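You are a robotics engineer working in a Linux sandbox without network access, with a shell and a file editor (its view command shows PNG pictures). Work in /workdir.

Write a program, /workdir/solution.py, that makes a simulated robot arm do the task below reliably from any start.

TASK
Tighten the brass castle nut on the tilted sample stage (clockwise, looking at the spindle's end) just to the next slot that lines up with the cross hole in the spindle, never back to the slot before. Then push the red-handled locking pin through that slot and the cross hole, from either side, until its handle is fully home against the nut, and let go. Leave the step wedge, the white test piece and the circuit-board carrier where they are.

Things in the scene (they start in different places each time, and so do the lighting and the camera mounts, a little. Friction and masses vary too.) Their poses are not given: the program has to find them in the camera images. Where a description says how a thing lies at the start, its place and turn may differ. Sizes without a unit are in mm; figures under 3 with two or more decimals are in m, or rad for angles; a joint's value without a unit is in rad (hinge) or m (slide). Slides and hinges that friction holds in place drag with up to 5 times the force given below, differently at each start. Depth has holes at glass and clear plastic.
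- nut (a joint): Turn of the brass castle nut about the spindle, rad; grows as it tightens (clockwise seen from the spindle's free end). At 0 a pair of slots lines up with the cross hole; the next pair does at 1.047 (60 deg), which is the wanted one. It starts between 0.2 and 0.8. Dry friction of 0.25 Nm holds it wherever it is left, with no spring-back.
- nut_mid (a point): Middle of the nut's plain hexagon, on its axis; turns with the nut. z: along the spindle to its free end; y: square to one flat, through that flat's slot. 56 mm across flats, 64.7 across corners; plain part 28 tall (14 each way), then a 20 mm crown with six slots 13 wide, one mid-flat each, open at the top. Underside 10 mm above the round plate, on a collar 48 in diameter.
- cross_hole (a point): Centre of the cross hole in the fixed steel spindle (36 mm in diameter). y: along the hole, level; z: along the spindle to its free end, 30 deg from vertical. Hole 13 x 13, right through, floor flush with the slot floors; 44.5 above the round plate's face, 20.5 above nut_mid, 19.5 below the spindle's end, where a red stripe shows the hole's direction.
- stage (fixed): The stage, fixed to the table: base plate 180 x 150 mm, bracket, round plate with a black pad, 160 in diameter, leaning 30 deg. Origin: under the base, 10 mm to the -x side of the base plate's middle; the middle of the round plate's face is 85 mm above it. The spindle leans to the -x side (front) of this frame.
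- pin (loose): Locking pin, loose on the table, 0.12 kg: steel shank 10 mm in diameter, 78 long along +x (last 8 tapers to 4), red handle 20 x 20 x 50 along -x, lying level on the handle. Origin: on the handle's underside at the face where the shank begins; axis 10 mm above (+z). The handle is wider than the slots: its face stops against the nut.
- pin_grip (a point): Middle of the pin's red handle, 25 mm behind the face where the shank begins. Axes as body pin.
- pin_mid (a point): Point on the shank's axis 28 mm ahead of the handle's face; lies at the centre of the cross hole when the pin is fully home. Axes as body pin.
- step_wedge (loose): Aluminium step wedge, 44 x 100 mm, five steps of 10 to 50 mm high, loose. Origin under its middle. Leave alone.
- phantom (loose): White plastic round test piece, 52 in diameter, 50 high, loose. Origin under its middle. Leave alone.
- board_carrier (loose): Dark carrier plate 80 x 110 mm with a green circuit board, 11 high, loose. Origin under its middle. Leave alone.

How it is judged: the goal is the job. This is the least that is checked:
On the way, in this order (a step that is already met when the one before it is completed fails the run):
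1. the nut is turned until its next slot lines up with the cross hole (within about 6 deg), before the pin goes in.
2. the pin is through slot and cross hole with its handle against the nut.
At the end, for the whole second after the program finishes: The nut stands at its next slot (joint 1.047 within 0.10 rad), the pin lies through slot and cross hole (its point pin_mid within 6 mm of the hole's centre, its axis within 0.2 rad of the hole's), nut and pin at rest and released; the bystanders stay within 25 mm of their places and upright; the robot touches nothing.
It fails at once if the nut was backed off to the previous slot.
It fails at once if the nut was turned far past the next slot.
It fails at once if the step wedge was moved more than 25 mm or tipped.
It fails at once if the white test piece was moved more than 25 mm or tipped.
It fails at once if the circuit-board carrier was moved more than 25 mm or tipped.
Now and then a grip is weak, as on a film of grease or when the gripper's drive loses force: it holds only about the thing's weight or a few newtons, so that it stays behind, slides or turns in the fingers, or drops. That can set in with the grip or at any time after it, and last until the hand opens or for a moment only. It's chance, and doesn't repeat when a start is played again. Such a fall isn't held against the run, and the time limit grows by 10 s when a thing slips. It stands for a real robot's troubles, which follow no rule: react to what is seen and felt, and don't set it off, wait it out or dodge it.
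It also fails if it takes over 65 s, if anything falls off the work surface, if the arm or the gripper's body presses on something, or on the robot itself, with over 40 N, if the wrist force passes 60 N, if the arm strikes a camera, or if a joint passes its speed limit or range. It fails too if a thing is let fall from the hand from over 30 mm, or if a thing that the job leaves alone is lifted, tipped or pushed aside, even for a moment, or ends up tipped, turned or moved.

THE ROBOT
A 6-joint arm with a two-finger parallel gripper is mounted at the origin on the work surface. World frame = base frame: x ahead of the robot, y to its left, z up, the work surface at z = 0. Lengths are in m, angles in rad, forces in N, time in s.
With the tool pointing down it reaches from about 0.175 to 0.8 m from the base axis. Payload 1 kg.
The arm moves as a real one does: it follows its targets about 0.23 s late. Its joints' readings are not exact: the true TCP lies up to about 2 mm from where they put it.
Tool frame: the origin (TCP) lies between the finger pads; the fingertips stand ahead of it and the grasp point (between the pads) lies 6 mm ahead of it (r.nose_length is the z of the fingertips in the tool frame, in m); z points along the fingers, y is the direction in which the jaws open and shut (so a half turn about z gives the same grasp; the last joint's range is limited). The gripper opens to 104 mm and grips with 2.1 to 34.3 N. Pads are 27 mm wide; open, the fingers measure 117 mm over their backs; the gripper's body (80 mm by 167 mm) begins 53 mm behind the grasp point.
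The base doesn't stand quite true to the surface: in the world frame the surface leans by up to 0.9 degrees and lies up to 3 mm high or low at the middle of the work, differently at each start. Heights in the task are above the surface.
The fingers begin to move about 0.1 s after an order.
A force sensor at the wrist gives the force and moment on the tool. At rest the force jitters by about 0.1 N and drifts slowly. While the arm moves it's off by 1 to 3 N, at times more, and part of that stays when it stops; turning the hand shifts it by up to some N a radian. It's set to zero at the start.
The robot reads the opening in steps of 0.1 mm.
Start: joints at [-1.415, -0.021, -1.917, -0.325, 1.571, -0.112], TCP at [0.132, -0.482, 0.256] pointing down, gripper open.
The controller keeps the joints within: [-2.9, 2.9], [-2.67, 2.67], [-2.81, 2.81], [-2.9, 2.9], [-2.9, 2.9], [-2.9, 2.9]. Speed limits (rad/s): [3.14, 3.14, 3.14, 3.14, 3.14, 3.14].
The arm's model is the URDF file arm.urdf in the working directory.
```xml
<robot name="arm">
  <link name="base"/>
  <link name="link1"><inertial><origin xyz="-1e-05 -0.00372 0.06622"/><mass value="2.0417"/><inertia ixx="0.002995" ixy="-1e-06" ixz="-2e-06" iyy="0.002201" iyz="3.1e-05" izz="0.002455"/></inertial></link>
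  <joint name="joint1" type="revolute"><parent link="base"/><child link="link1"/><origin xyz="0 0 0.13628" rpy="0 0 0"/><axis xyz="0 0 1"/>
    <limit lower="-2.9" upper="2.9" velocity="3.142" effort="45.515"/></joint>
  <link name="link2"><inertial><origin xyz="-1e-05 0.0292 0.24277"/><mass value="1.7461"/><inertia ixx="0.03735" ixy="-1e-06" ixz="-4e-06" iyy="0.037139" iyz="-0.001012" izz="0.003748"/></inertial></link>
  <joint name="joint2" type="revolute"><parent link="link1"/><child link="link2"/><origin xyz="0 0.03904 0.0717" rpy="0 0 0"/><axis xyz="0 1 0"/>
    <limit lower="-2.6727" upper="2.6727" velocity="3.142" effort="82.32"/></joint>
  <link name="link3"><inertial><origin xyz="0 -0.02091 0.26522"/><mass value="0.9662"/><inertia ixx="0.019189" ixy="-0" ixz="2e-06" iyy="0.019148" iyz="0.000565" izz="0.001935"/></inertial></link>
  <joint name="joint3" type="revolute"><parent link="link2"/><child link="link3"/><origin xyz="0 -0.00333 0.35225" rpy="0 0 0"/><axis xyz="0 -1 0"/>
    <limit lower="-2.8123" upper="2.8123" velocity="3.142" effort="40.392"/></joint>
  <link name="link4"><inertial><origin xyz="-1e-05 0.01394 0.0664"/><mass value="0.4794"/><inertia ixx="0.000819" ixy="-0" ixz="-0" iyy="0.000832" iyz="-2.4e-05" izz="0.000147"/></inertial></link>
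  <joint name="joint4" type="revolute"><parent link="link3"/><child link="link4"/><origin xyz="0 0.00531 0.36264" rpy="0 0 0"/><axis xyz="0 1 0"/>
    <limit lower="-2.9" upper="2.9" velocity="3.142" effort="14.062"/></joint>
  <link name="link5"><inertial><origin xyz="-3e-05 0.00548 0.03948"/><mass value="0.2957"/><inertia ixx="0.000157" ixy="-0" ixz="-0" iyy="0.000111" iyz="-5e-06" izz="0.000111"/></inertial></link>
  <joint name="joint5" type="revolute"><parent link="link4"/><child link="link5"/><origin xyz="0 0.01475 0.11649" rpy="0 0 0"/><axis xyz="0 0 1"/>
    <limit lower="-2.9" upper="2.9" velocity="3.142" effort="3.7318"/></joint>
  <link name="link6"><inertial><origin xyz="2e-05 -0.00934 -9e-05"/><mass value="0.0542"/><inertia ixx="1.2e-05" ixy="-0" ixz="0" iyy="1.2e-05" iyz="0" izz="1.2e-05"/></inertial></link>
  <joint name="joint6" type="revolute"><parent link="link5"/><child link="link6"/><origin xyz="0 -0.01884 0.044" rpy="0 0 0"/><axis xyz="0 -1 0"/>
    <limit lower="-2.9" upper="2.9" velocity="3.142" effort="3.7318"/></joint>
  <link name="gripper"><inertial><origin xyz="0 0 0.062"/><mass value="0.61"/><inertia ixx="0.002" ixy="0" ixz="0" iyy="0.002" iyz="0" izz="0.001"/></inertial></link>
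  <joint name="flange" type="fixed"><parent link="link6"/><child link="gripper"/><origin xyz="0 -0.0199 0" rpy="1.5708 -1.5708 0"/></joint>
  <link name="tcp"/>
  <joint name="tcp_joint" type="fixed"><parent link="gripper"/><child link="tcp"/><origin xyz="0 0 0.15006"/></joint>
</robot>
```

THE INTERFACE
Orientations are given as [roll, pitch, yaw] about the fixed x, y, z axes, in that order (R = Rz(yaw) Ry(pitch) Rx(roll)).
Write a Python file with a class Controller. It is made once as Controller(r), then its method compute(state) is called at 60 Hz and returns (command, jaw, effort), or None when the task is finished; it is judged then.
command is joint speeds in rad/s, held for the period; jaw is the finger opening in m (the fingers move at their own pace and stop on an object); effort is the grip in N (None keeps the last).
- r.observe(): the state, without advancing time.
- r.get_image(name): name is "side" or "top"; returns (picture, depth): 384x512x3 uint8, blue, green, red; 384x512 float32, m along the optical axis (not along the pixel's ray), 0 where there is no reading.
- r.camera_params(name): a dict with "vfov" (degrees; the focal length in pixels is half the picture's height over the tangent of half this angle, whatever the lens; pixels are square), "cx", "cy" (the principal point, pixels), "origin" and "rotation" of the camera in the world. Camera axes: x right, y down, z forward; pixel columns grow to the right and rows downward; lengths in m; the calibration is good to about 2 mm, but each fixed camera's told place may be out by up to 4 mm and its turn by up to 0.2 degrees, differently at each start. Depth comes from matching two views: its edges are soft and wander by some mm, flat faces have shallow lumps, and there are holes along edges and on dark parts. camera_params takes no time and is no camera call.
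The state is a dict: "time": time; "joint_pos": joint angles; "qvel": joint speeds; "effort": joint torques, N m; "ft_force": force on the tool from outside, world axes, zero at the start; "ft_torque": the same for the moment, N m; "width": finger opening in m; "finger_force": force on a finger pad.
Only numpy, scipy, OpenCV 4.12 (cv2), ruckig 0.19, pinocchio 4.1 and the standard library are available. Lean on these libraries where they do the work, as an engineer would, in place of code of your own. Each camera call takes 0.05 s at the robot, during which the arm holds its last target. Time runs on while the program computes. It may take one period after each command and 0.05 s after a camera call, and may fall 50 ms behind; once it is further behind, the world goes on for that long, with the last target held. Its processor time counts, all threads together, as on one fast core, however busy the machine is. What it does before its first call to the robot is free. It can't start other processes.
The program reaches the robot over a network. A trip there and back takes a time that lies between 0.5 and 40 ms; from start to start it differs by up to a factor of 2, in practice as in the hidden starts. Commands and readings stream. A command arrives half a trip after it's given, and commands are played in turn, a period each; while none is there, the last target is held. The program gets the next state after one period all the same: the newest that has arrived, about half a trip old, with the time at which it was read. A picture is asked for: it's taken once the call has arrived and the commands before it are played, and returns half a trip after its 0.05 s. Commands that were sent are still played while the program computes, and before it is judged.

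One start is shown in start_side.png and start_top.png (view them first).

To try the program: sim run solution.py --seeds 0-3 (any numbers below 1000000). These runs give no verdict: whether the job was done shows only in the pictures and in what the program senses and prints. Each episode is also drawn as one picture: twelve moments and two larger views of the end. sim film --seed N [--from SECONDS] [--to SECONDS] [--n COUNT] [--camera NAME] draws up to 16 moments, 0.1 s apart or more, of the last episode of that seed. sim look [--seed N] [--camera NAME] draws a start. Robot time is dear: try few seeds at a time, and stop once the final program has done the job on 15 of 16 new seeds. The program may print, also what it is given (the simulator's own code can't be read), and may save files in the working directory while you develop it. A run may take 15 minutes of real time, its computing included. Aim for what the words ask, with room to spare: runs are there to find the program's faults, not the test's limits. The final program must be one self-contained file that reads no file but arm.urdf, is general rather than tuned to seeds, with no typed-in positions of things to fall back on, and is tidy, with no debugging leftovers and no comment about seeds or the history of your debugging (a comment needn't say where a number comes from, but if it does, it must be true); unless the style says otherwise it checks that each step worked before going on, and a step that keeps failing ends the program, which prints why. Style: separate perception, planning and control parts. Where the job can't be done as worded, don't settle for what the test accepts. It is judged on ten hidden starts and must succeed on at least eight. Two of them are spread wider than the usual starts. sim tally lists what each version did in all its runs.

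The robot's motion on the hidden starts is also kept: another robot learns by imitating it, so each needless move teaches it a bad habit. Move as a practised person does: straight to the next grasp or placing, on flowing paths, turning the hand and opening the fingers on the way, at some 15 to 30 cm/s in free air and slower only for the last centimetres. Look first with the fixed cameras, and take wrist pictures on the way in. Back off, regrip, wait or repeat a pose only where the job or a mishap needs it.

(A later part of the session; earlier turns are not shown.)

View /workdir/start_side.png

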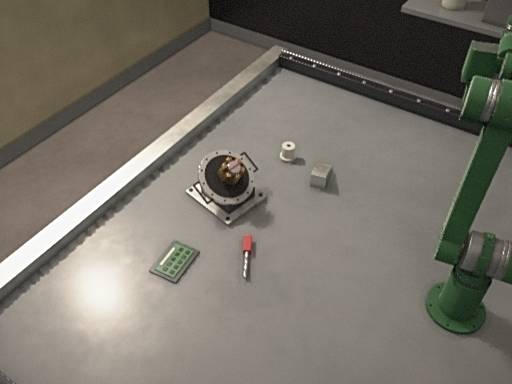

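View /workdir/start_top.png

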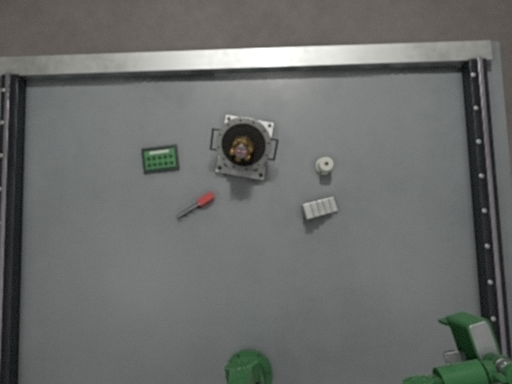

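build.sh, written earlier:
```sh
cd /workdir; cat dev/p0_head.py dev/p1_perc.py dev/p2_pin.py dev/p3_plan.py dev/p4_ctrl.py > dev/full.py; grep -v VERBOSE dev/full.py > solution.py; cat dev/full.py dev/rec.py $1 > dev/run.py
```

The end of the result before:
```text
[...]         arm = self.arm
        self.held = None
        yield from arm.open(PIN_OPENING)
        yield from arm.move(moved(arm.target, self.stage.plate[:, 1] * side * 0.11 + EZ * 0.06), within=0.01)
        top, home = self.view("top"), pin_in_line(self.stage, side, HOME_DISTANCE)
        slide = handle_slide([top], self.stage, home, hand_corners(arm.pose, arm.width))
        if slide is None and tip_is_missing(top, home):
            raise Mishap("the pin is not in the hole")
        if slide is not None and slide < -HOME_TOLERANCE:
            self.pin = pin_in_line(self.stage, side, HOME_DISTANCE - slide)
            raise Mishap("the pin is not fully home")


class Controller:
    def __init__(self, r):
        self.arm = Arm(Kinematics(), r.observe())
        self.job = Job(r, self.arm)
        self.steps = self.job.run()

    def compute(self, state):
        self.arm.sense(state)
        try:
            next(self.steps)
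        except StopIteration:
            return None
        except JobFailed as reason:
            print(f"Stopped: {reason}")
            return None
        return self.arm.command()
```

```bash
cd /workdir; python3 - <<'E'
import sys;sys.path.insert(0,'dev');from ed import *
P4.sub("HOME_TOLERANCE = 0.004\n","HOME_TOLERANCE = 0.004\nENTERING = SHANK_LENGTH - 0.016  # With more than this to go, the tip is not yet in the spindle.\n")
P4.sub("left > SHANK_LENGTH - 0.016","left > ENTERING",9)
P4.sub('''            unsupported = left > ENTERING
            if dragged > 0.012 or left < -0.013 or self.pin_lost() or (unsupported and arm''','''            if dragged > 0.012 or left < -0.013 or self.pin_lost() or (left > ENTERING and arm''')
P4.cut("        marks = [","        speed, dragged",'''        # Speed by the way left to go: slow where the tip enters and where the handle lands.
        marks = [0.0, 0.012, ENTERING - 0.010, ENTERING - 0.002, SHANK_LENGTH + 0.002, SHANK_LENGTH + 0.008]
        speeds = [0.02, 0.08, 0.08, 0.035, 0.035, 0.06]
''')
P4.sub('''            dragged += arm.speed * DT * (left > 0.010 and push > 1.5 + np.linalg.norm(arm.force + inward * push))
''','''            if left > 0.010 and push > 1.5 + np.linalg.norm(arm.force + inward * push):
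                dragged += arm.speed * DT
''')
P4.sub("False when it drags on against a load, passes home or loses the pin.","False when it drags on against a load, passes home or is losing the pin.")
P4.sub('''        if not is_empty() and np.linalg.norm((arm.target - pose)[:2]) > 0.015:''','''        away = arm.target - pose
        if not is_empty() and (np.linalg.norm(away[:2]) > 0.015 or abs(away[5]) > 0.1):''')
P4.sub('''            path = self.planner.route(arm.target, moved(pose, down * 0.11 / down[2]), HANDLE_WIDTH, grip, arrive=down)
''','''            over = moved(pose, down * 0.11 / down[2])
            path = self.planner.route(arm.target, over, HANDLE_WIDTH, grip, arrive=down)
''')
P4.sub('''            yield from arm.follow(self.planner.route(arm.target, pose, NUT_OPENING, leave=self.way_out(), arrive=spindle),
                                  within=0.006)''','''            path = self.planner.route(arm.target, pose, NUT_OPENING, leave=self.way_out(), arrive=spindle)
            yield from arm.follow(path, within=0.006)''')
P4.sub('''                yield from arm.follow(self.planner.route(arm.target, goal, arm.jaw, leave=self.way_out()), within=0.02)''','''                path = self.planner.route(arm.target, goal, arm.jaw, leave=self.way_out())
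                yield from arm.follow(path, within=0.02)''')
P4.cut("        self.pin = None\n        if self.stage.height","        yield from arm.follow(path, narrow",'''        self.pin, pose = None, grip.pose(pin, up)
        if self.stage.height(pin.centre) < HANDLE_WIDTH:
            self.rest_place = pose, pin
        path = self.planner.route(arm.target, pose, PIN_OPENING, leave=self.way_out(), first_opening=arm.jaw)
''')
P4.sub('''        wanted = np.clip(self.kinematics.joints(self.target, self.joints), 0.03 - JOINT_RANGE, JOINT_RANGE - 0.03)
        speeds = (wanted - self.joints) / DT''','''        """This period's order. Also advances `expected`, the pose that a free hand would have by now."""
        wanted = self.kinematics.joints(self.target, self.joints)
        speeds = (np.clip(wanted, 0.03 - JOINT_RANGE, JOINT_RANGE - 0.03) - self.joints) / DT''')
P4.sub('''            slide = handle_slide(self.look(), self.stage, self.pin, hand_corners(arm.pose, arm.width), leeway=0.7)''','''            hand = hand_corners(arm.pose, arm.width)
            slide = handle_slide(self.look(), self.stage, self.pin, hand, leeway=0.7)''')
P4.sub('''        yield from self.keep_trying("fitting the pin", self.lock_nut, 6)
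''','''        yield from self.keep_trying("fitting the pin", self.lock_nut, 6)
        print(f"Done: the nut was turned to {self.nut_angle:.3f} rad and the pin is home.")
''')
P4.sub('''        self.cameras = self.stage = self.pin = self.planner = self.nut_angle = None
        self.held = self.rest_place = None
        self.centring = []
        self.shift = np.zeros(3)
''','''        self.cameras = self.stage = self.planner = self.nut_angle = None
        self.pin = None  # Where the pin lies, while that is known.
        self.held = None  # The grip on the pin, while it is in the hand.
        self.rest_place = None  # Hand pose and pin pose of the last pick from the table.
        self.centring = []  # Grasp points and jaw directions felt on the nut.
        self.shift = np.zeros(3)  # How far touch has corrected the cameras so far.
''')
P4.sub("    def rest(self):\n",'    def rest(self):\n        """Wait for hand and fingers to stop."""\n')
P4.sub("    def lock_nut(self):\n",'    def lock_nut(self):\n        """Fit the pin, starting from whatever an earlier try has left."""\n')
P4.sub("        way, lead = np.sign","        sense, lead = np.sign");P4.sub("+ way * slack","+ sense * slack")
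P2.sub('''        stripe = stage.on_spindle(SPINDLE_HEIGHT) + grid([-0.003, 0.003], [-SPINDLE_RADIUS, SPINDLE_RADIUS]) @ stage.plate[:, :2].T
        off_stripe = depth_inside(camera, stripe,''','''        off_stripe = depth_inside(camera, stripe_corners(stage),''')
P2.sub("class RedPatch",'''def stripe_corners(stage):
    flat = grid([-0.003, 0.003], [-SPINDLE_RADIUS, SPINDLE_RADIUS])
    return stage.on_spindle(SPINDLE_HEIGHT) + flat @ stage.plate[:, :2].T


class RedPatch''')
P2.sub('''        if view.hidden(points).mean() < 0.1 and abs(edges.sum()) > 0.8 * np.abs(edges).sum() and abs(angle) < 0.15:''','''        parallel = abs(edges.sum()) > 0.8 * np.abs(edges).sum()
        if parallel and abs(angle) < 0.15 and view.hidden(points).mean() < 0.1:''')
P2.sub('''    if side_entered(stage, pin):
        return pin_in_line(stage, side_entered(stage, pin), abs''','''    side = side_entered(stage, pin)
    if side:
        return pin_in_line(stage, side, abs''')
P2.sub('''        errors = [patch.errors(corners + frame @ shift, leeway) for patch in patches]
        return np.sum(np.square(errors)) + 200 * abs(shift[0])
''','''        return np.sum(np.square([patch.errors(corners + frame @ shift, leeway) for patch in patches]))

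    def cost(shift):
        return misfit(shift) + 200 * abs(shift[0])
''')
P2.sub("key=misfit","key=cost",2);P2.sub("misfit(shift) - 200 * abs(shift[0]) < 0.1","misfit(shift) < 0.1")
P2.sub("misfit(shift)-200*abs(shift[0])","misfit(shift)")
P3.sub('''            options.append((move_time(start, pick) + move_time(pick, ready) + 10 * abs(lean), grip, side, pick, ready))''','''            cost = move_time(start, pick) + move_time(pick, ready) + 10 * abs(lean)
            options.append((cost, grip, side, pick, ready))''')
E
bash dev/build.sh; grep -o '^ *\(def\|class\) [A-Za-z_]*' solution.py | sort | uniq -d; wc -l dev/p?_*.py; sed -n '1,/^def depth_inside/p' solution.py | head -150;  sed -n '/^# -* planning/,/^# -* control/p' solution.py
```

```text
    def __init__
    def pose
    def residuals
   79 dev/p0_head.py
  286 dev/p1_perc.py
  211 dev/p2_pin.py
  338 dev/p3_plan.py
  502 dev/p4_ctrl.py
 1416 total
"""Turn a castle nut to its next slot and lock it with the pin.

Perception  finds table, stage, nut and pin in the two fixed cameras.
Planning    chooses grips and lays out flowing paths for the hand.
Control     follows the paths, yields to contact and runs the job step by step.
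"""
import itertools
from collections import deque
from dataclasses import dataclass, replace

import cv2
import numpy as np
import pinocchio
import ruckig
from scipy.optimize import least_squares
from scipy.signal import lfilter
from scipy.spatial.transform import Rotation

cv2.setNumThreads(1)

DT = 1 / 60
EX, EY, EZ = np.eye(3)

# Stage. Heights are along the spindle, from the round plate's face.
LEAN = np.radians(30)
PLATE_HEIGHT = 0.085
PLATE_RADIUS = 0.080
PAD_RADIUS = 0.0626
PAD_HEIGHT = 0.0025
HOLE_HEIGHT = 0.0445
SPINDLE_HEIGHT = 0.064
SPINDLE_RADIUS = 0.018
BASE_PLATE = np.array([[-0.080, -0.075, 0.0], [0.100, 0.075, 0.014]])
CARRY_HANDLES = np.array([[-0.034, -0.097, -0.012], [0.034, 0.097, -0.002]])
RING_SCREWS = np.array([[0.072 * np.cos(a), 0.072 * np.sin(a), 0.003]
                        for a in np.radians(np.arange(15, 360, 30))])
BASE_BOLTS = np.array([[0.010 + x, y, 0.0165 - PLATE_HEIGHT]
                       for x in (-0.0766, 0.0766) for y in (-0.0627, 0.0627)])

# Nut
SLOT_PITCH = np.pi / 3
NUT_FLATS = 0.056
NUT_RADIUS = 0.0324
NUT_TOP = 0.058
TOOTH_CIRCLE = 0.026

# Pin. Its reference point is the middle of the handle.
HANDLE_WIDTH = 0.020
HANDLE_LENGTH = 0.050
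SHANK_WIDTH = 0.010
SHANK_LENGTH = 0.078
TIP_AHEAD = HANDLE_LENGTH / 2 + SHANK_LENGTH
HOME_DISTANCE = (HANDLE_LENGTH + NUT_FLATS) / 2


class JobFailed(Exception):
    """A step cannot be done or keeps failing."""


class Mishap(Exception):
    """A step did not work and may be tried again."""


def turn(axis, angle):
    return pinocchio.exp3(axis * float(angle))


def wrap(angle, period=2 * np.pi):
    return (angle + period / 2) % period - period / 2


def unit(vector):
    return vector / np.linalg.norm(vector)


def grid(*axes):
    return np.stack(np.meshgrid(*axes, indexing="ij"), axis=-1).reshape(-1, len(axes))


# ------------------------------------------------------------------ perception

HANDLE_CORNERS = grid(*[(-0.5, 0.5)] * 3) * [HANDLE_LENGTH, HANDLE_WIDTH, HANDLE_WIDTH]


class Camera:
    """Pinhole model of a fixed camera; its origin is refined as the job goes on."""

    def __init__(self, params):
        self.focal = 192 / np.tan(np.radians(params["vfov"]) / 2)
        self.centre = np.array([params["cx"], params["cy"]])
        self.origin = np.array(params["origin"], float)
        self.rotation = Rotation.from_euler("xyz", params["rotation"]).as_matrix()

    def project(self, points):
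        local = (points - self.origin) @ self.rotation
        return local[..., :2] / local[..., 2:] * self.focal + self.centre

    def rays(self, pixels):
        """World directions through the pixels, scaled to unit depth."""
        flat = (pixels - self.centre) / self.focal
        return flat @ self.rotation[:, :2].T + self.rotation[:, 2]


class View:
    """One picture with its depth and its colour maps."""

    def __init__(self, camera, picture, depth):
        self.camera, self.depth = camera, depth
        blue, green, red = cv2.split(picture.astype(np.float32))
        self.grey = (blue + green + red) / 3
        self.brass = (red + green) / 2 - blue
        self.green = (green - np.maximum(red, blue)) / (green + 10)
        self.red = red - green - np.maximum(green - blue, 0)
        self.is_red = self.red > 0.25 * red + 5

    def sample(self, image, points):
        """Values of an image at a 2-D array of world points."""
        pixels = self.camera.project(points).astype(np.float32)
        return cv2.remap(image, pixels, None, cv2.INTER_CUBIC, borderMode=cv2.BORDER_REPLICATE)

    def log_grey(self, points):
        return np.log(np.maximum(self.sample(self.grey, points), 0) + 10)

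    def hidden(self, points):
        """Which points have something well in front of them, as a 2-D array of flags."""
        pixels = self.camera.project(points).astype(np.float32)
        depth = cv2.remap(self.depth, pixels, None, cv2.INTER_NEAREST)
        expected = (points - self.camera.origin) @ self.camera.rotation[:, 2]
        return ((depth > 0) & (depth < expected - 0.045)) | (self.sample(self.green, points) > 0.12)

    def cloud(self, step=1):
        """World points of the depth readings, and their rows and columns."""
        rows, cols = np.nonzero(self.depth[::step, ::step] > 0)
        rows, cols = rows * step, cols * step
        rays = self.camera.rays(np.c_[cols, rows])
        return self.camera.origin + rays * self.depth[rows, cols, None], (rows, cols)


@dataclass
class Stage:
    """Middle of the round plate's face, the table's lean and the stage's turn on it."""
    centre: np.ndarray
    table: np.ndarray
    yaw: float

    @property
    def base(self):
        return self.table @ turn(EZ, self.yaw)

    @property
# -------------------------------------------------------------------- planning
# A hand pose is [x, y, z, tilt x, tilt y, yaw]: the grasp point, the rotation vector that
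# tilts the hand away from pointing down, and its turn about itself, which does not wrap.

GRASP_AHEAD = 0.006
FINGERS_DOWN = np.diag([1.0, -1.0, -1.0])
CRUISE = 0.28
TRAVEL_HEIGHT = 0.185
JOINT_RANGE = np.array([2.9, 2.67, 2.81, 2.9, 2.9, 2.9])
LAG_PERIODS, LAG_SMOOTHING = 4, 0.16

# The hand as boxes (low and high corner) round the grasp point.
FINGER_REACH, PAD_HALF_WIDTH = 0.011, 0.0135
HAND_BOXES = np.array([[[-0.028, -0.0835, -0.150], [0.028, 0.0835, -0.071]],
                       [[0.020, -0.018, -0.105], [0.062, 0.018, -0.053]],
                       [[-0.030, -0.030, -0.225], [0.030, 0.030, -0.150]]])
FINGER_BOXES = np.array([[[-PAD_HALF_WIDTH, 0.0, -0.015], [PAD_HALF_WIDTH, 0.007, FINGER_REACH]],
                         [[-0.015, 0.0, -0.053], [0.015, 0.014, -0.015]],
                         [[-0.020, -0.020, -0.075], [0.020, 0.025, -0.053]]])
WRIST_RADIUS = 0.038

NUT_GRIP_HEIGHT = 0.027
NUT_OPENING = 0.082
PIN_OPENING = 0.040
NARROWING_SHARE = 0.45
TIP_CLEARANCE = 0.006
STAND_OFF = TIP_AHEAD + NUT_FLATS / 2 + 0.013


def hand_rotation(pose):
    return pinocchio.exp3(np.r_[pose[3:5], 0.0]) @ turn(EZ, pose[5]) @ FINGERS_DOWN


def bearing(point):
    return np.arctan2(point[1], point[0])


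def hand_pose(point, back, forward):
    """Pose with the wrist towards `back` and the hand's x axis towards `forward`."""
    swing = np.cross(EZ, back)
    tilt = swing * np.arctan2(np.linalg.norm(swing), back[2]) / max(np.linalg.norm(swing), 1e-9)
    level = pinocchio.exp3(tilt).T @ forward
    return np.r_[point, tilt[:2], bearing(point) + wrap(bearing(level) - bearing(point))]


def hand_boxes(opening):
    finger = FINGER_BOXES + EY * opening / 2
    return np.vstack([HAND_BOXES, finger, np.sort(finger * [1, -1, 1], axis=1)])


def hand_corners(pose, opening):
    """World corners of each of the hand's boxes."""
    return [pose[:3] + grid(*box.T) @ hand_rotation(pose).T for box in hand_boxes(opening)]


def moved(pose, shift=(0, 0, 0), yaw=0.0):
    return pose + np.r_[shift, 0, 0, yaw]


class Kinematics:
    def __init__(self):
        self.model = pinocchio.buildModelFromUrdf("arm.urdf")
        self.data = self.model.createData()
        self.frame = self.model.getFrameId("tcp")

    def pose(self, joints):
        pinocchio.framesForwardKinematics(self.model, self.data, joints)
        tcp = self.data.oMf[self.frame]
        forward, _, ahead = tcp.rotation.T
        return hand_pose(tcp.translation + ahead * GRASP_AHEAD, -ahead, forward)

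    def joints(self, pose, seed, steps=3):
        """Joint angles for a pose near the one that the seed gives."""
        rotation = hand_rotation(pose)
        point = pose[:3] - rotation[:, 2] * GRASP_AHEAD
        joints = seed
        for _ in range(steps):
            jacobian = pinocchio.computeFrameJacobian(self.model, self.data, joints, self.frame,
                                                      pinocchio.LOCAL_WORLD_ALIGNED)
            tcp = pinocchio.updateFramePlacement(self.model, self.data, self.frame)
            error = np.r_[point - tcp.translation, pinocchio.log3(rotation @ tcp.rotation.T)]
            joints = joints + np.linalg.solve(jacobian.T @ jacobian + 1e-5 * np.eye(6), jacobian.T @ error)
        return joints

    def reach(self, pose):
        """Elbow-up joint angles for a pose, or None if it is out of reach or range."""
        seed = np.array([bearing(pose), 0.3, -1.6, -0.33, np.pi / 2, bearing(pose) - pose[5]])
        joints = self.joints(pose, seed, steps=8)
        reached = np.linalg.norm(self.pose(joints) - pose) < 1e-3
        return joints if reached and (np.abs(joints) < JOINT_RANGE - 0.1).all() else None

    def wrist_points(self, joints):
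        """Centres of spheres that cover the wrist links and the forearm's end."""
        pinocchio.forwardKinematics(self.model, self.data, joints)
        elbow, fourth, fifth, sixth = (self.data.oMi[i] for i in (3, 4, 5, 6))
        return np.vstack([np.linspace(sixth.act(np.array([0, 0.019, 0])), fourth.act(EY * 0.015), 5),
                          fourth.act(EY * -0.040),
                          np.linspace(fourth.act(EY * -0.030), elbow.translation, 8)[:4]])


@dataclass
class Leg:
    """A straight move. It starts while the leg before still has up to `cut_before` to go,
    and gets no further than `cut_after` until that one has ended."""
    goal: np.ndarray
    speed: float = CRUISE
    cut_before: float = 0.0
    cut_after: float = 0.0
    turn_speed: float = 1.7


def progress(length, angle, leg):
    """Jerk-limited share of a leg done at each period."""
    limits = np.minimum(np.array([leg.speed, 1.0, 8.0]) / max(length, 1e-6),
                        np.array([leg.turn_speed, 6.0, 40.0]) / max(angle, 1e-4))
    request, trajectory = ruckig.InputParameter(1), ruckig.Trajectory(1)
    request.current_position, request.target_position = [0.0], [1.0]
    request.max_velocity, request.max_acceleration, request.max_jerk = ([limit] for limit in limits)
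    ruckig.Ruckig(1).calculate(request, trajectory)
    times = np.arange(DT, trajectory.duration + DT, DT).clip(max=trajectory.duration)
    return np.array([trajectory.at_time(time)[0][0] for time in times])


def lay_path(start, legs):
    """Poses for each period. The legs overlap in time, which rounds the corners."""
    path, to_go = np.array([start]), np.zeros(0)
    for leg in legs:
        change = leg.goal - path[-1]
        length = np.linalg.norm(change[:3])
        share = progress(length, np.linalg.norm(change[3:]), leg)
        overlap = min(np.sum(to_go < leg.cut_before), np.sum(share * length < leg.cut_after))
        path = np.vstack([path, np.tile(path[-1], (len(share) - overlap, 1))])
        path[-len(share):] += share[:, None] * change
        to_go = (1 - share) * length
    return path[1:]


@dataclass
class Grip:
    """Where the hand holds the pin: ahead of and above the handle's middle, how far the wrist
    leans back from the tip, and whether the hand's x axis points to the tip (1) or away (-1)."""
    ahead: float
    above: float
    lean: float
    way: int

    def hand_frame(self):
        """The hand's x axis and the direction of its wrist, in the pin's frame."""
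        forward, _, back = turn(EY, -self.lean).T
        return forward * self.way, back

    def pose(self, pin, up):
        frame, (forward, back) = pin.frame(up), self.hand_frame()
        return hand_pose(pin.centre + frame @ [self.ahead, 0, self.above], frame @ back, frame @ forward)

    def pin(self, pose):
        """Where the held pin is when the hand has this pose."""
        forward, _, ahead = hand_rotation(pose).T
        axis = forward * self.way * np.cos(self.lean) + ahead * np.sin(self.lean)
        top = forward * self.way * np.sin(self.lean) - ahead * np.cos(self.lean)
        return Pin(pose[:3] - axis * self.ahead - top * self.above, axis)

    def as_taken(self, pose, pin, up):
        """The grip that a hand at this measured pose really gets on the pin."""
        frame = pin.frame(up)
        ahead, _, above = (pose[:3] - pin.centre) @ frame
        fingers = hand_rotation(pose)[:, 2] @ frame
        return replace(self, ahead=ahead, above=above, lean=np.arctan2(fingers[0], -fingers[2]))


def table_grip(ahead, lean, way):
    """A grip with the pads round the given place on the pin and the fingertips just off the table."""
    drop = FINGER_REACH * np.cos(lean) + PAD_HALF_WIDTH * abs(np.sin(lean))
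    return Grip(ahead - 0.008 * np.sin(lean), drop + TIP_CLEARANCE - HANDLE_WIDTH / 2, lean, way)


def nut_grip(stage, angle, way):
    """Pose with the jaws on the pair of flats that faces most nearly up and down the slope,
    so that they feel where the spindle is across the hole. `way` picks one of the two half turns."""
    spindle = stage.plate[:, 2]
    forward = turn(spindle, SLOT_PITCH / 2 - angle) @ stage.plate[:, 1] * way
    return hand_pose(stage.on_spindle(NUT_GRIP_HEIGHT), spindle, forward)


def nut_slack(width):
    """How far the nut is turned out of square in the jaws when they are this far apart."""
    angles = np.linspace(0, SLOT_PITCH / 2, 31)
    pad_edge_on_flat = (NUT_FLATS + 2 * PAD_HALF_WIDTH * np.sin(angles)) / np.cos(angles)
    corner_on_pad = 2 * NUT_RADIUS * np.cos(SLOT_PITCH / 2 - angles)
    return np.interp(width - 0.0001, np.minimum(pad_edge_on_flat, corner_on_pad), angles)


def move_time(start, goal):
    """Rough cost of a move, in seconds."""
    travel, turning = np.linalg.norm((goal - start)[:3]) / CRUISE, np.linalg.norm((goal - start)[3:]) / 1.7
    return max(travel, turning) + 0.3 * min(travel, turning)


def box_distance(points, boxes):
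    """Least distance from the points to the boxes; negative inside."""
    outside = np.maximum(boxes[:, None, 0] - points, points - boxes[:, None, 1])
    deepest = np.maximum(np.maximum(outside[..., 0], outside[..., 1]), outside[..., 2]).min(initial=1.0)
    if deepest < 0:
        return deepest
    np.maximum(outside, 0, out=outside)
    return np.sqrt(np.einsum("bpk,bpk->bp", outside, outside).min(initial=1.0))


class Planner:
    """Chooses grips and routes that keep clear of the stage and the bystanders."""

    def __init__(self, kinematics, stage, bystanders):
        self.kinematics, self.stage = kinematics, stage
        self.obstacles = np.vstack([stage_points(stage), bystanders])

    def hand_room(self, pose, opening):
        offsets = self.obstacles - pose[:3]
        near = (offsets[:, 2] > -0.09) & (np.einsum("pk,pk->p", offsets, offsets) < 0.2 ** 2)
        return box_distance(offsets[near] @ hand_rotation(pose), hand_boxes(opening))

    def pin_room(self, pin):
        near = self.obstacles[np.abs(self.obstacles[:, 2] - pin.centre[2]) < 0.08]
        half, radius = HANDLE_WIDTH / 2, SHANK_WIDTH / 2
        boxes = np.array([[[-HANDLE_LENGTH / 2, -half, -half], [HANDLE_LENGTH / 2, half, half]],
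                          [[0, -radius, -radius], [TIP_AHEAD, radius, radius]]])
        return box_distance((near - pin.centre) @ pin.frame(self.stage.up), boxes)

    def grip_room(self, pose, needed):
        """Room round hand and wrist at a grip on the pin and on the way down to it.
        Stops looking once it is less than needed."""
        room = 1.0
        for lift in (0.0, 0.025, 0.05, 0.08):
            room = min(room, self.hand_room(moved(pose, EZ * lift), PIN_OPENING))
            if room < needed:
                return room
        joints = self.kinematics.reach(pose)
        if joints is None:
            return -1.0
        wrist = self.kinematics.wrist_points(joints)
        nearest = np.linalg.norm(self.obstacles - wrist[:, None], axis=2).min()
        return min(room, min(nearest, self.stage.height(wrist).min()) - WRIST_RADIUS)

    def nut_way(self, start, angle):
        """The nearer of the two grips on the nut that keeps the joints in range for the whole turn."""
        for way in sorted((1, -1), key=lambda way: move_time(start, nut_grip(self.stage, angle, way))):
            first, last = (nut_grip(self.stage, a, way) for a in (angle, SLOT_PITCH + 0.1))
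            if abs(last[5] - first[5]) < np.pi and all(self.kinematics.reach(pose) is not None for pose in (first, last)):
                return way
        raise JobFailed("the nut is out of reach")

    def insertion_grip(self, start, pin, needed=0.006):
        """The quickest grip on the handle that serves to insert the pin, and the side to
        insert it from; None if there is no room for one."""
        options = []
        for lean, way, side in itertools.product(np.radians([0, 12, -12, 24]), (1, -1), (1, -1)):
            grip = table_grip(0.0, lean, way)
            pick, ready = (grip.pose(place, self.stage.up)
                           for place in (pin, pin_in_line(self.stage, side, STAND_OFF)))
            cost = move_time(start, pick) + move_time(pick, ready) + 10 * abs(lean)
            options.append((cost, grip, side, pick, ready))
        rooms = {}
        for _, grip, side, pick, ready in sorted(options, key=lambda option: option[0]):
            key = grip.lean, grip.way
            if key not in rooms:
                rooms[key] = self.grip_room(pick, needed)
            home = grip.pose(pin_in_line(self.stage, side, HOME_DISTANCE), self.stage.up)
            if (rooms[key] >= needed and self.kinematics.reach(ready) is not None
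                    and self.hand_room(home, PIN_OPENING) > 0.003):
                return grip, side
        return None

    def clearing_move(self, start, pin):
        """For a pin that lies too close to something: a grip anywhere along it, and a shift
        over the table to a place where its handle can be gripped. None if there is none."""
        up = self.stage.up
        grips = [table_grip(ahead, lean, way) for ahead, lean, way in itertools.product(
            (0.0, -0.015, 0.045, 0.065, 0.085), np.radians([0, 20, -20, 35, -35]), (1, -1))]
        grips.sort(key=lambda grip: 4 * abs(grip.lean) + 15 * abs(grip.ahead)
                   + 0.5 * move_time(start, grip.pose(pin, up)))
        away = unit(np.cross(up, np.cross(pin.centre - self.stage.centre, up)))
        shifts = [turn(up, angle) @ away * length for length in (0.035, 0.055, 0.08, 0.11)
                  for angle in np.radians([0, 30, -30, 60, -60, 90, -90])]
        room_now = min(self.pin_room(pin) - 0.001, 0.008)

        def serves(shift):
            places = [Pin(pin.centre + shift * share, pin.axis) for share in np.linspace(1, 0.15, 6)]
            return (all(self.pin_room(place) > room_now for place in places)
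                    and self.grip_room(table_grip(0.0, 0.0, -1 if pin.axis @ pin.centre < 0 else 1)
                                       .pose(places[0], up), 0.012) >= 0.012)

        shifts = list(itertools.islice(filter(serves, shifts), 4))
        for needed in (0.008, 0.002):
            for grip in grips:
                pose = grip.pose(pin, up)
                if self.grip_room(pose, needed) < needed:
                    continue
                for shift in shifts:
                    if all(self.hand_room(moved(pose, shift * share), PIN_OPENING) >= needed
                           for share in (0.25, 0.5, 0.75, 1.0)):
                        return grip, shift
        return None

    def way_down(self, pose, pin):
        """Where to come from when laying the pin down: from over its tip if there is room,
        so that a drooping shank is dragged level instead of being driven into the table."""
        slant = unit(EZ + 0.55 * pin.axis)
        clear = all(self.hand_room(moved(pose, slant * way), HANDLE_WIDTH) > 0.006
                    for way in np.linspace(0.02, 0.16, 8))
        return slant if clear else EZ

    def route(self, start, goal, opening, grip=None, leave=EZ, arrive=EZ, first_opening=0.0):
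        """Path out along `leave`, across and in against `arrive`, with the corners cut as
        widely as hand and held pin have room for. The fingers may start out wider."""
        def raised(pose, direction, height):
            return moved(pose, direction * max(height - self.stage.height(pose[:3]), 0) / direction[2])

        def is_clear(poses):
            early = np.linspace(0, 1, len(poses)) < NARROWING_SHARE + 0.1
            openings = np.maximum(opening, early * first_opening)
            return all(self.hand_room(pose, width) > hand and (grip is None or self.pin_room(grip.pin(pose)) > pin)
                       for pose, width in zip(poses, openings))

        hand = min(0.015, self.hand_room(start, max(opening, first_opening)), self.hand_room(goal, opening)) - 0.003
        pin = grip and min(0.015, self.pin_room(grip.pin(start)), self.pin_room(grip.pin(goal))) - 0.003
        near = np.linalg.norm((goal - start)[:2]) < 0.1 and np.linalg.norm((goal - start)[3:]) < 0.6
        heights = ([0.06] if near else []) + [TRAVEL_HEIGHT, TRAVEL_HEIGHT + 0.02]
        for height, cut in itertools.product(heights, (0.09, 0.05, 0.02)):
            over_start, over_goal = raised(start, leave, height), raised(goal, arrive, height)
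            out, down = (np.linalg.norm((a - b)[:3]) for a, b in ((over_start, start), (over_goal, goal)))
            path = lay_path(start, [Leg(over_start),
                                    Leg(over_goal, CRUISE, min(cut, 0.7 * out), cut),
                                    Leg(goal, 0.22, cut, min(cut, 0.6 * down))])
            lagged = start + lfilter([LAG_SMOOTHING ** 2], np.poly([1 - LAG_SMOOTHING] * 2), path - start, axis=0)
            if is_clear(lagged[::4]):
                break
        return path


# --------------------------------------------------------------------- control
```

```bash
cd /workdir; python3 - <<'E'
import sys;sys.path.insert(0,'dev');from ed import *
P3.cut("        length = np.linalg.norm(change[:3])\n","    return path[1:]",'''        length, angle = np.linalg.norm(change[:3]), np.linalg.norm(change[3:])
        share = progress(length, angle, leg)
        sweep = max(length, angle * TIP_AHEAD)
        overlap = min(np.sum(to_go < leg.cut_before), np.sum(share * sweep < leg.cut_after))
        path = np.vstack([path, np.tile(path[-1], (len(share) - overlap, 1))])
        path[-len(share):] += share[:, None] * change
        to_go = (1 - share) * sweep
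''')
P3.sub("NUT_OPENING = 0.082","NUT_OPENING = 0.088")
P3.sub("(0.09, 0.05, 0.02)","(0.09, 0.05, 0.025, 0.01)")
P3.sub('''            if abs(last[5] - first[5]) < np.pi and all(self.kinematics.reach(pose) is not None for pose in (first, last)):''','''            in_range = all(self.kinematics.reach(pose) is not None for pose in (first, last))
            if in_range and abs(last[5] - first[5]) < np.pi:''')
P3.sub('''        hand = min(0.015, self.hand_room(start, max(opening, first_opening)), self.hand_room(goal, opening)) - 0.003
''','''        # The room asked for on the way is a little less than what the two ends have.
        hand = min(0.015, self.hand_room(start, max(opening, first_opening)), self.hand_room(goal, opening)) - 0.003
''')
P3.sub('''            if is_clear(lagged[::4]):
''','''            if globals().get("VERBOSE") and cut<.02 and height>.2 and not is_clear(lagged[::4]): print("NOT CLEAR",start.round(2),goal.round(2))
            if is_clear(lagged[::4]):
''')
P3.sub("# The hand as boxes (low and high corner) round the grasp point.","# The hand as boxes (low and high corner) round the grasp point: body, side bracket and flange,\n# and one finger from tip to root, measured outwards from its pad.")
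P3.sub("LAG_PERIODS, LAG_SMOOTHING = 4, 0.16","LAG_PERIODS, LAG_SMOOTHING = 4, 0.16  # The arm's lag as a delay and two first-order filters.")
P3.sub("STAND_OFF = TIP_AHEAD + NUT_FLATS / 2 + 0.013","STAND_OFF = TIP_AHEAD + NUT_FLATS / 2 + 0.013  # Handle's distance from the spindle before the push.")
E
bash dev/build.sh; sed 's/import solution as S;from solution import \*/sys.path.insert(0,"dev");import full as S;from full import *;S.VERBOSE=1/; s/ or base<.14//' dev/mc2.py > dev/mc3.py; cat >> dev/mc3.py <<'E'
for i in range(5000):
    d=rng.normal(size=6)*10.**rng.uniform(-9,0,6)*(rng.random(6)<.7);p=lay_path(s0,[Leg(s0+d),Leg(s0+d,.2,.05,.05),Leg(s0,.1,.05,.05)]);assert np.allclose(p[-1],s0)
E
OMP_NUM_THREADS=1 python3 dev/mc3.py; sim run solution.py --seeds 2000-2003
```

```text
NOT CLEAR [ 0.62  0.16  0.02  0.    0.   -1.89] [ 0.55  0.14  0.13  0.    0.   -1.93]
[3.01 0.97 2.49 2.25]
seed 2000: ran (16.18 s, 0.12 s of it while the program computed)
  peaks (forces smoothed over 0.04 s; joint_speed as a share of its limit): {'wrist_N': 12.76, 'joint_speed': 0.34}
  printed:
    Done: the nut was turned to 1.040 rad and the pin is home.
seed 2001: ran (14.3 s, 0.12 s of it while the program computed)
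  peaks (forces smoothed over 0.04 s; joint_speed as a share of its limit): {'wrist_N': 21.51, 'joint_speed': 0.46}
  printed:
    Done: the nut was turned to 1.040 rad and the pin is home.
seed 2002: ran (16.27 s, 0.12 s of it while the program computed)
  peaks (forces smoothed over 0.04 s; joint_speed as a share of its limit): {'wrist_N': 11.29, 'joint_speed': 0.67}
  printed:
    Done: the nut was turned to 1.040 rad and the pin is home.
seed 2003: ran (15.51 s, 0.11 s of it while the program computed)
  peaks (forces smoothed over 0.04 s; joint_speed as a share of its limit): {'wrist_N': 16.58, 'joint_speed': 0.63}
  printed:
    Done: the nut was turned to 1.040 rad and the pin is home.
seed 2000 drawn, picture: /workdir/pics/film_33_2000.png
seed 2001 drawn, picture: /workdir/pics/film_33_2001.png
seed 2002 drawn, picture: /workdir/pics/film_33_2002.png
seed 2003 drawn, picture: /workdir/pics/film_33_2003.png
4 run
```

```bash
cd /workdir; python3 - <<'E'
import sys;sys.path.insert(0,'dev');from ed import *
P3.cut("    def way_down","    def route",'''    def is_free_along(self, direction, pose, grip):
        """Whether hand and pin can go straight between a pose at the table and travel height."""
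        hand = min(self.hand_room(pose, HANDLE_WIDTH) - 0.001, 0.006)
        pin = min(self.pin_room(grip.pin(pose)) - 0.001, 0.006)
        places = (moved(pose, direction * rise / direction[2]) for rise in np.arange(0.012, 0.16, 0.012))
        return all(self.pin_room(grip.pin(place)) > pin and self.hand_room(place, HANDLE_WIDTH) > hand
                   for place in places)

    def way_up(self, pose, grip):
        """Where to lift the pin: straight up, or slanting out from under the stage's overhang."""
        away = unit((grip.pin(pose).centre - self.stage.centre) * [1, 1, 0])
        ways = (unit(EZ + slant * away) for slant in (0.0, 0.3, 0.6, 1.0))
        return next((way for way in ways if self.is_free_along(way, pose, grip)), EZ)

    def way_down(self, pose, grip):
        """Where to come from when laying the pin down: from over its tip if there is room,
        so that a drooping shank is dragged level instead of being driven into the table."""
        slant = unit(EZ + 0.55 * grip.pin(pose).axis)
        return slant if self.is_free_along(slant, pose, grip) else self.way_up(pose, grip)

''')
P4.sub("        path = self.planner.route(arm.target, ready, HANDLE_WIDTH, grip)\n","        leave = self.planner.way_up(arm.target, grip)\n        path = self.planner.route(arm.target, ready, HANDLE_WIDTH, grip, leave=leave)\n")
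P4.sub("self.planner.way_down(pose, place)","self.planner.way_down(pose, grip)")
P4.sub("        pose, place = self.rest_place\n","        pose = self.rest_pose\n")
P4.sub("self.rest_place = pose, pin","self.rest_pose = pose")
P4.sub("self.rest_place = None  # Hand pose and pin pose of the last","self.rest_pose = None  # The hand's pose at the last")
E
sed -i 's/s.rest_place=grip.pose(pin,s.stage.up),pin/s.rest_pose=grip.pose(pin,s.stage.up)/' dev/faults.py
bash dev/build.sh; sed -i 's/P.route(pk,rd,.02,c\[0\])/P.route(pk,rd,.02,c[0],leave=P.way_up(pk,c[0]))/; s/n<300/n<900/; s/range(5000)/range(5)/; s/P.pin_room(p)<.015/P.pin_room(p)<.006/' dev/mc3.py; OMP_NUM_THREADS=1 python3 dev/mc3.py
```

View /workdir/pics/film_33_2002.png

```text
[1.42 0.56 2.69 1.81 1.82 1.88] [0.91 1.76 0.9  2.56 0.44 0.93] 0.082 0.142 [ 0.44 -0.06  0.09] -0.07 [ 0.37 -0.17  0.01] -2.22
[3.04 0.97 2.52 2.3 ]
```

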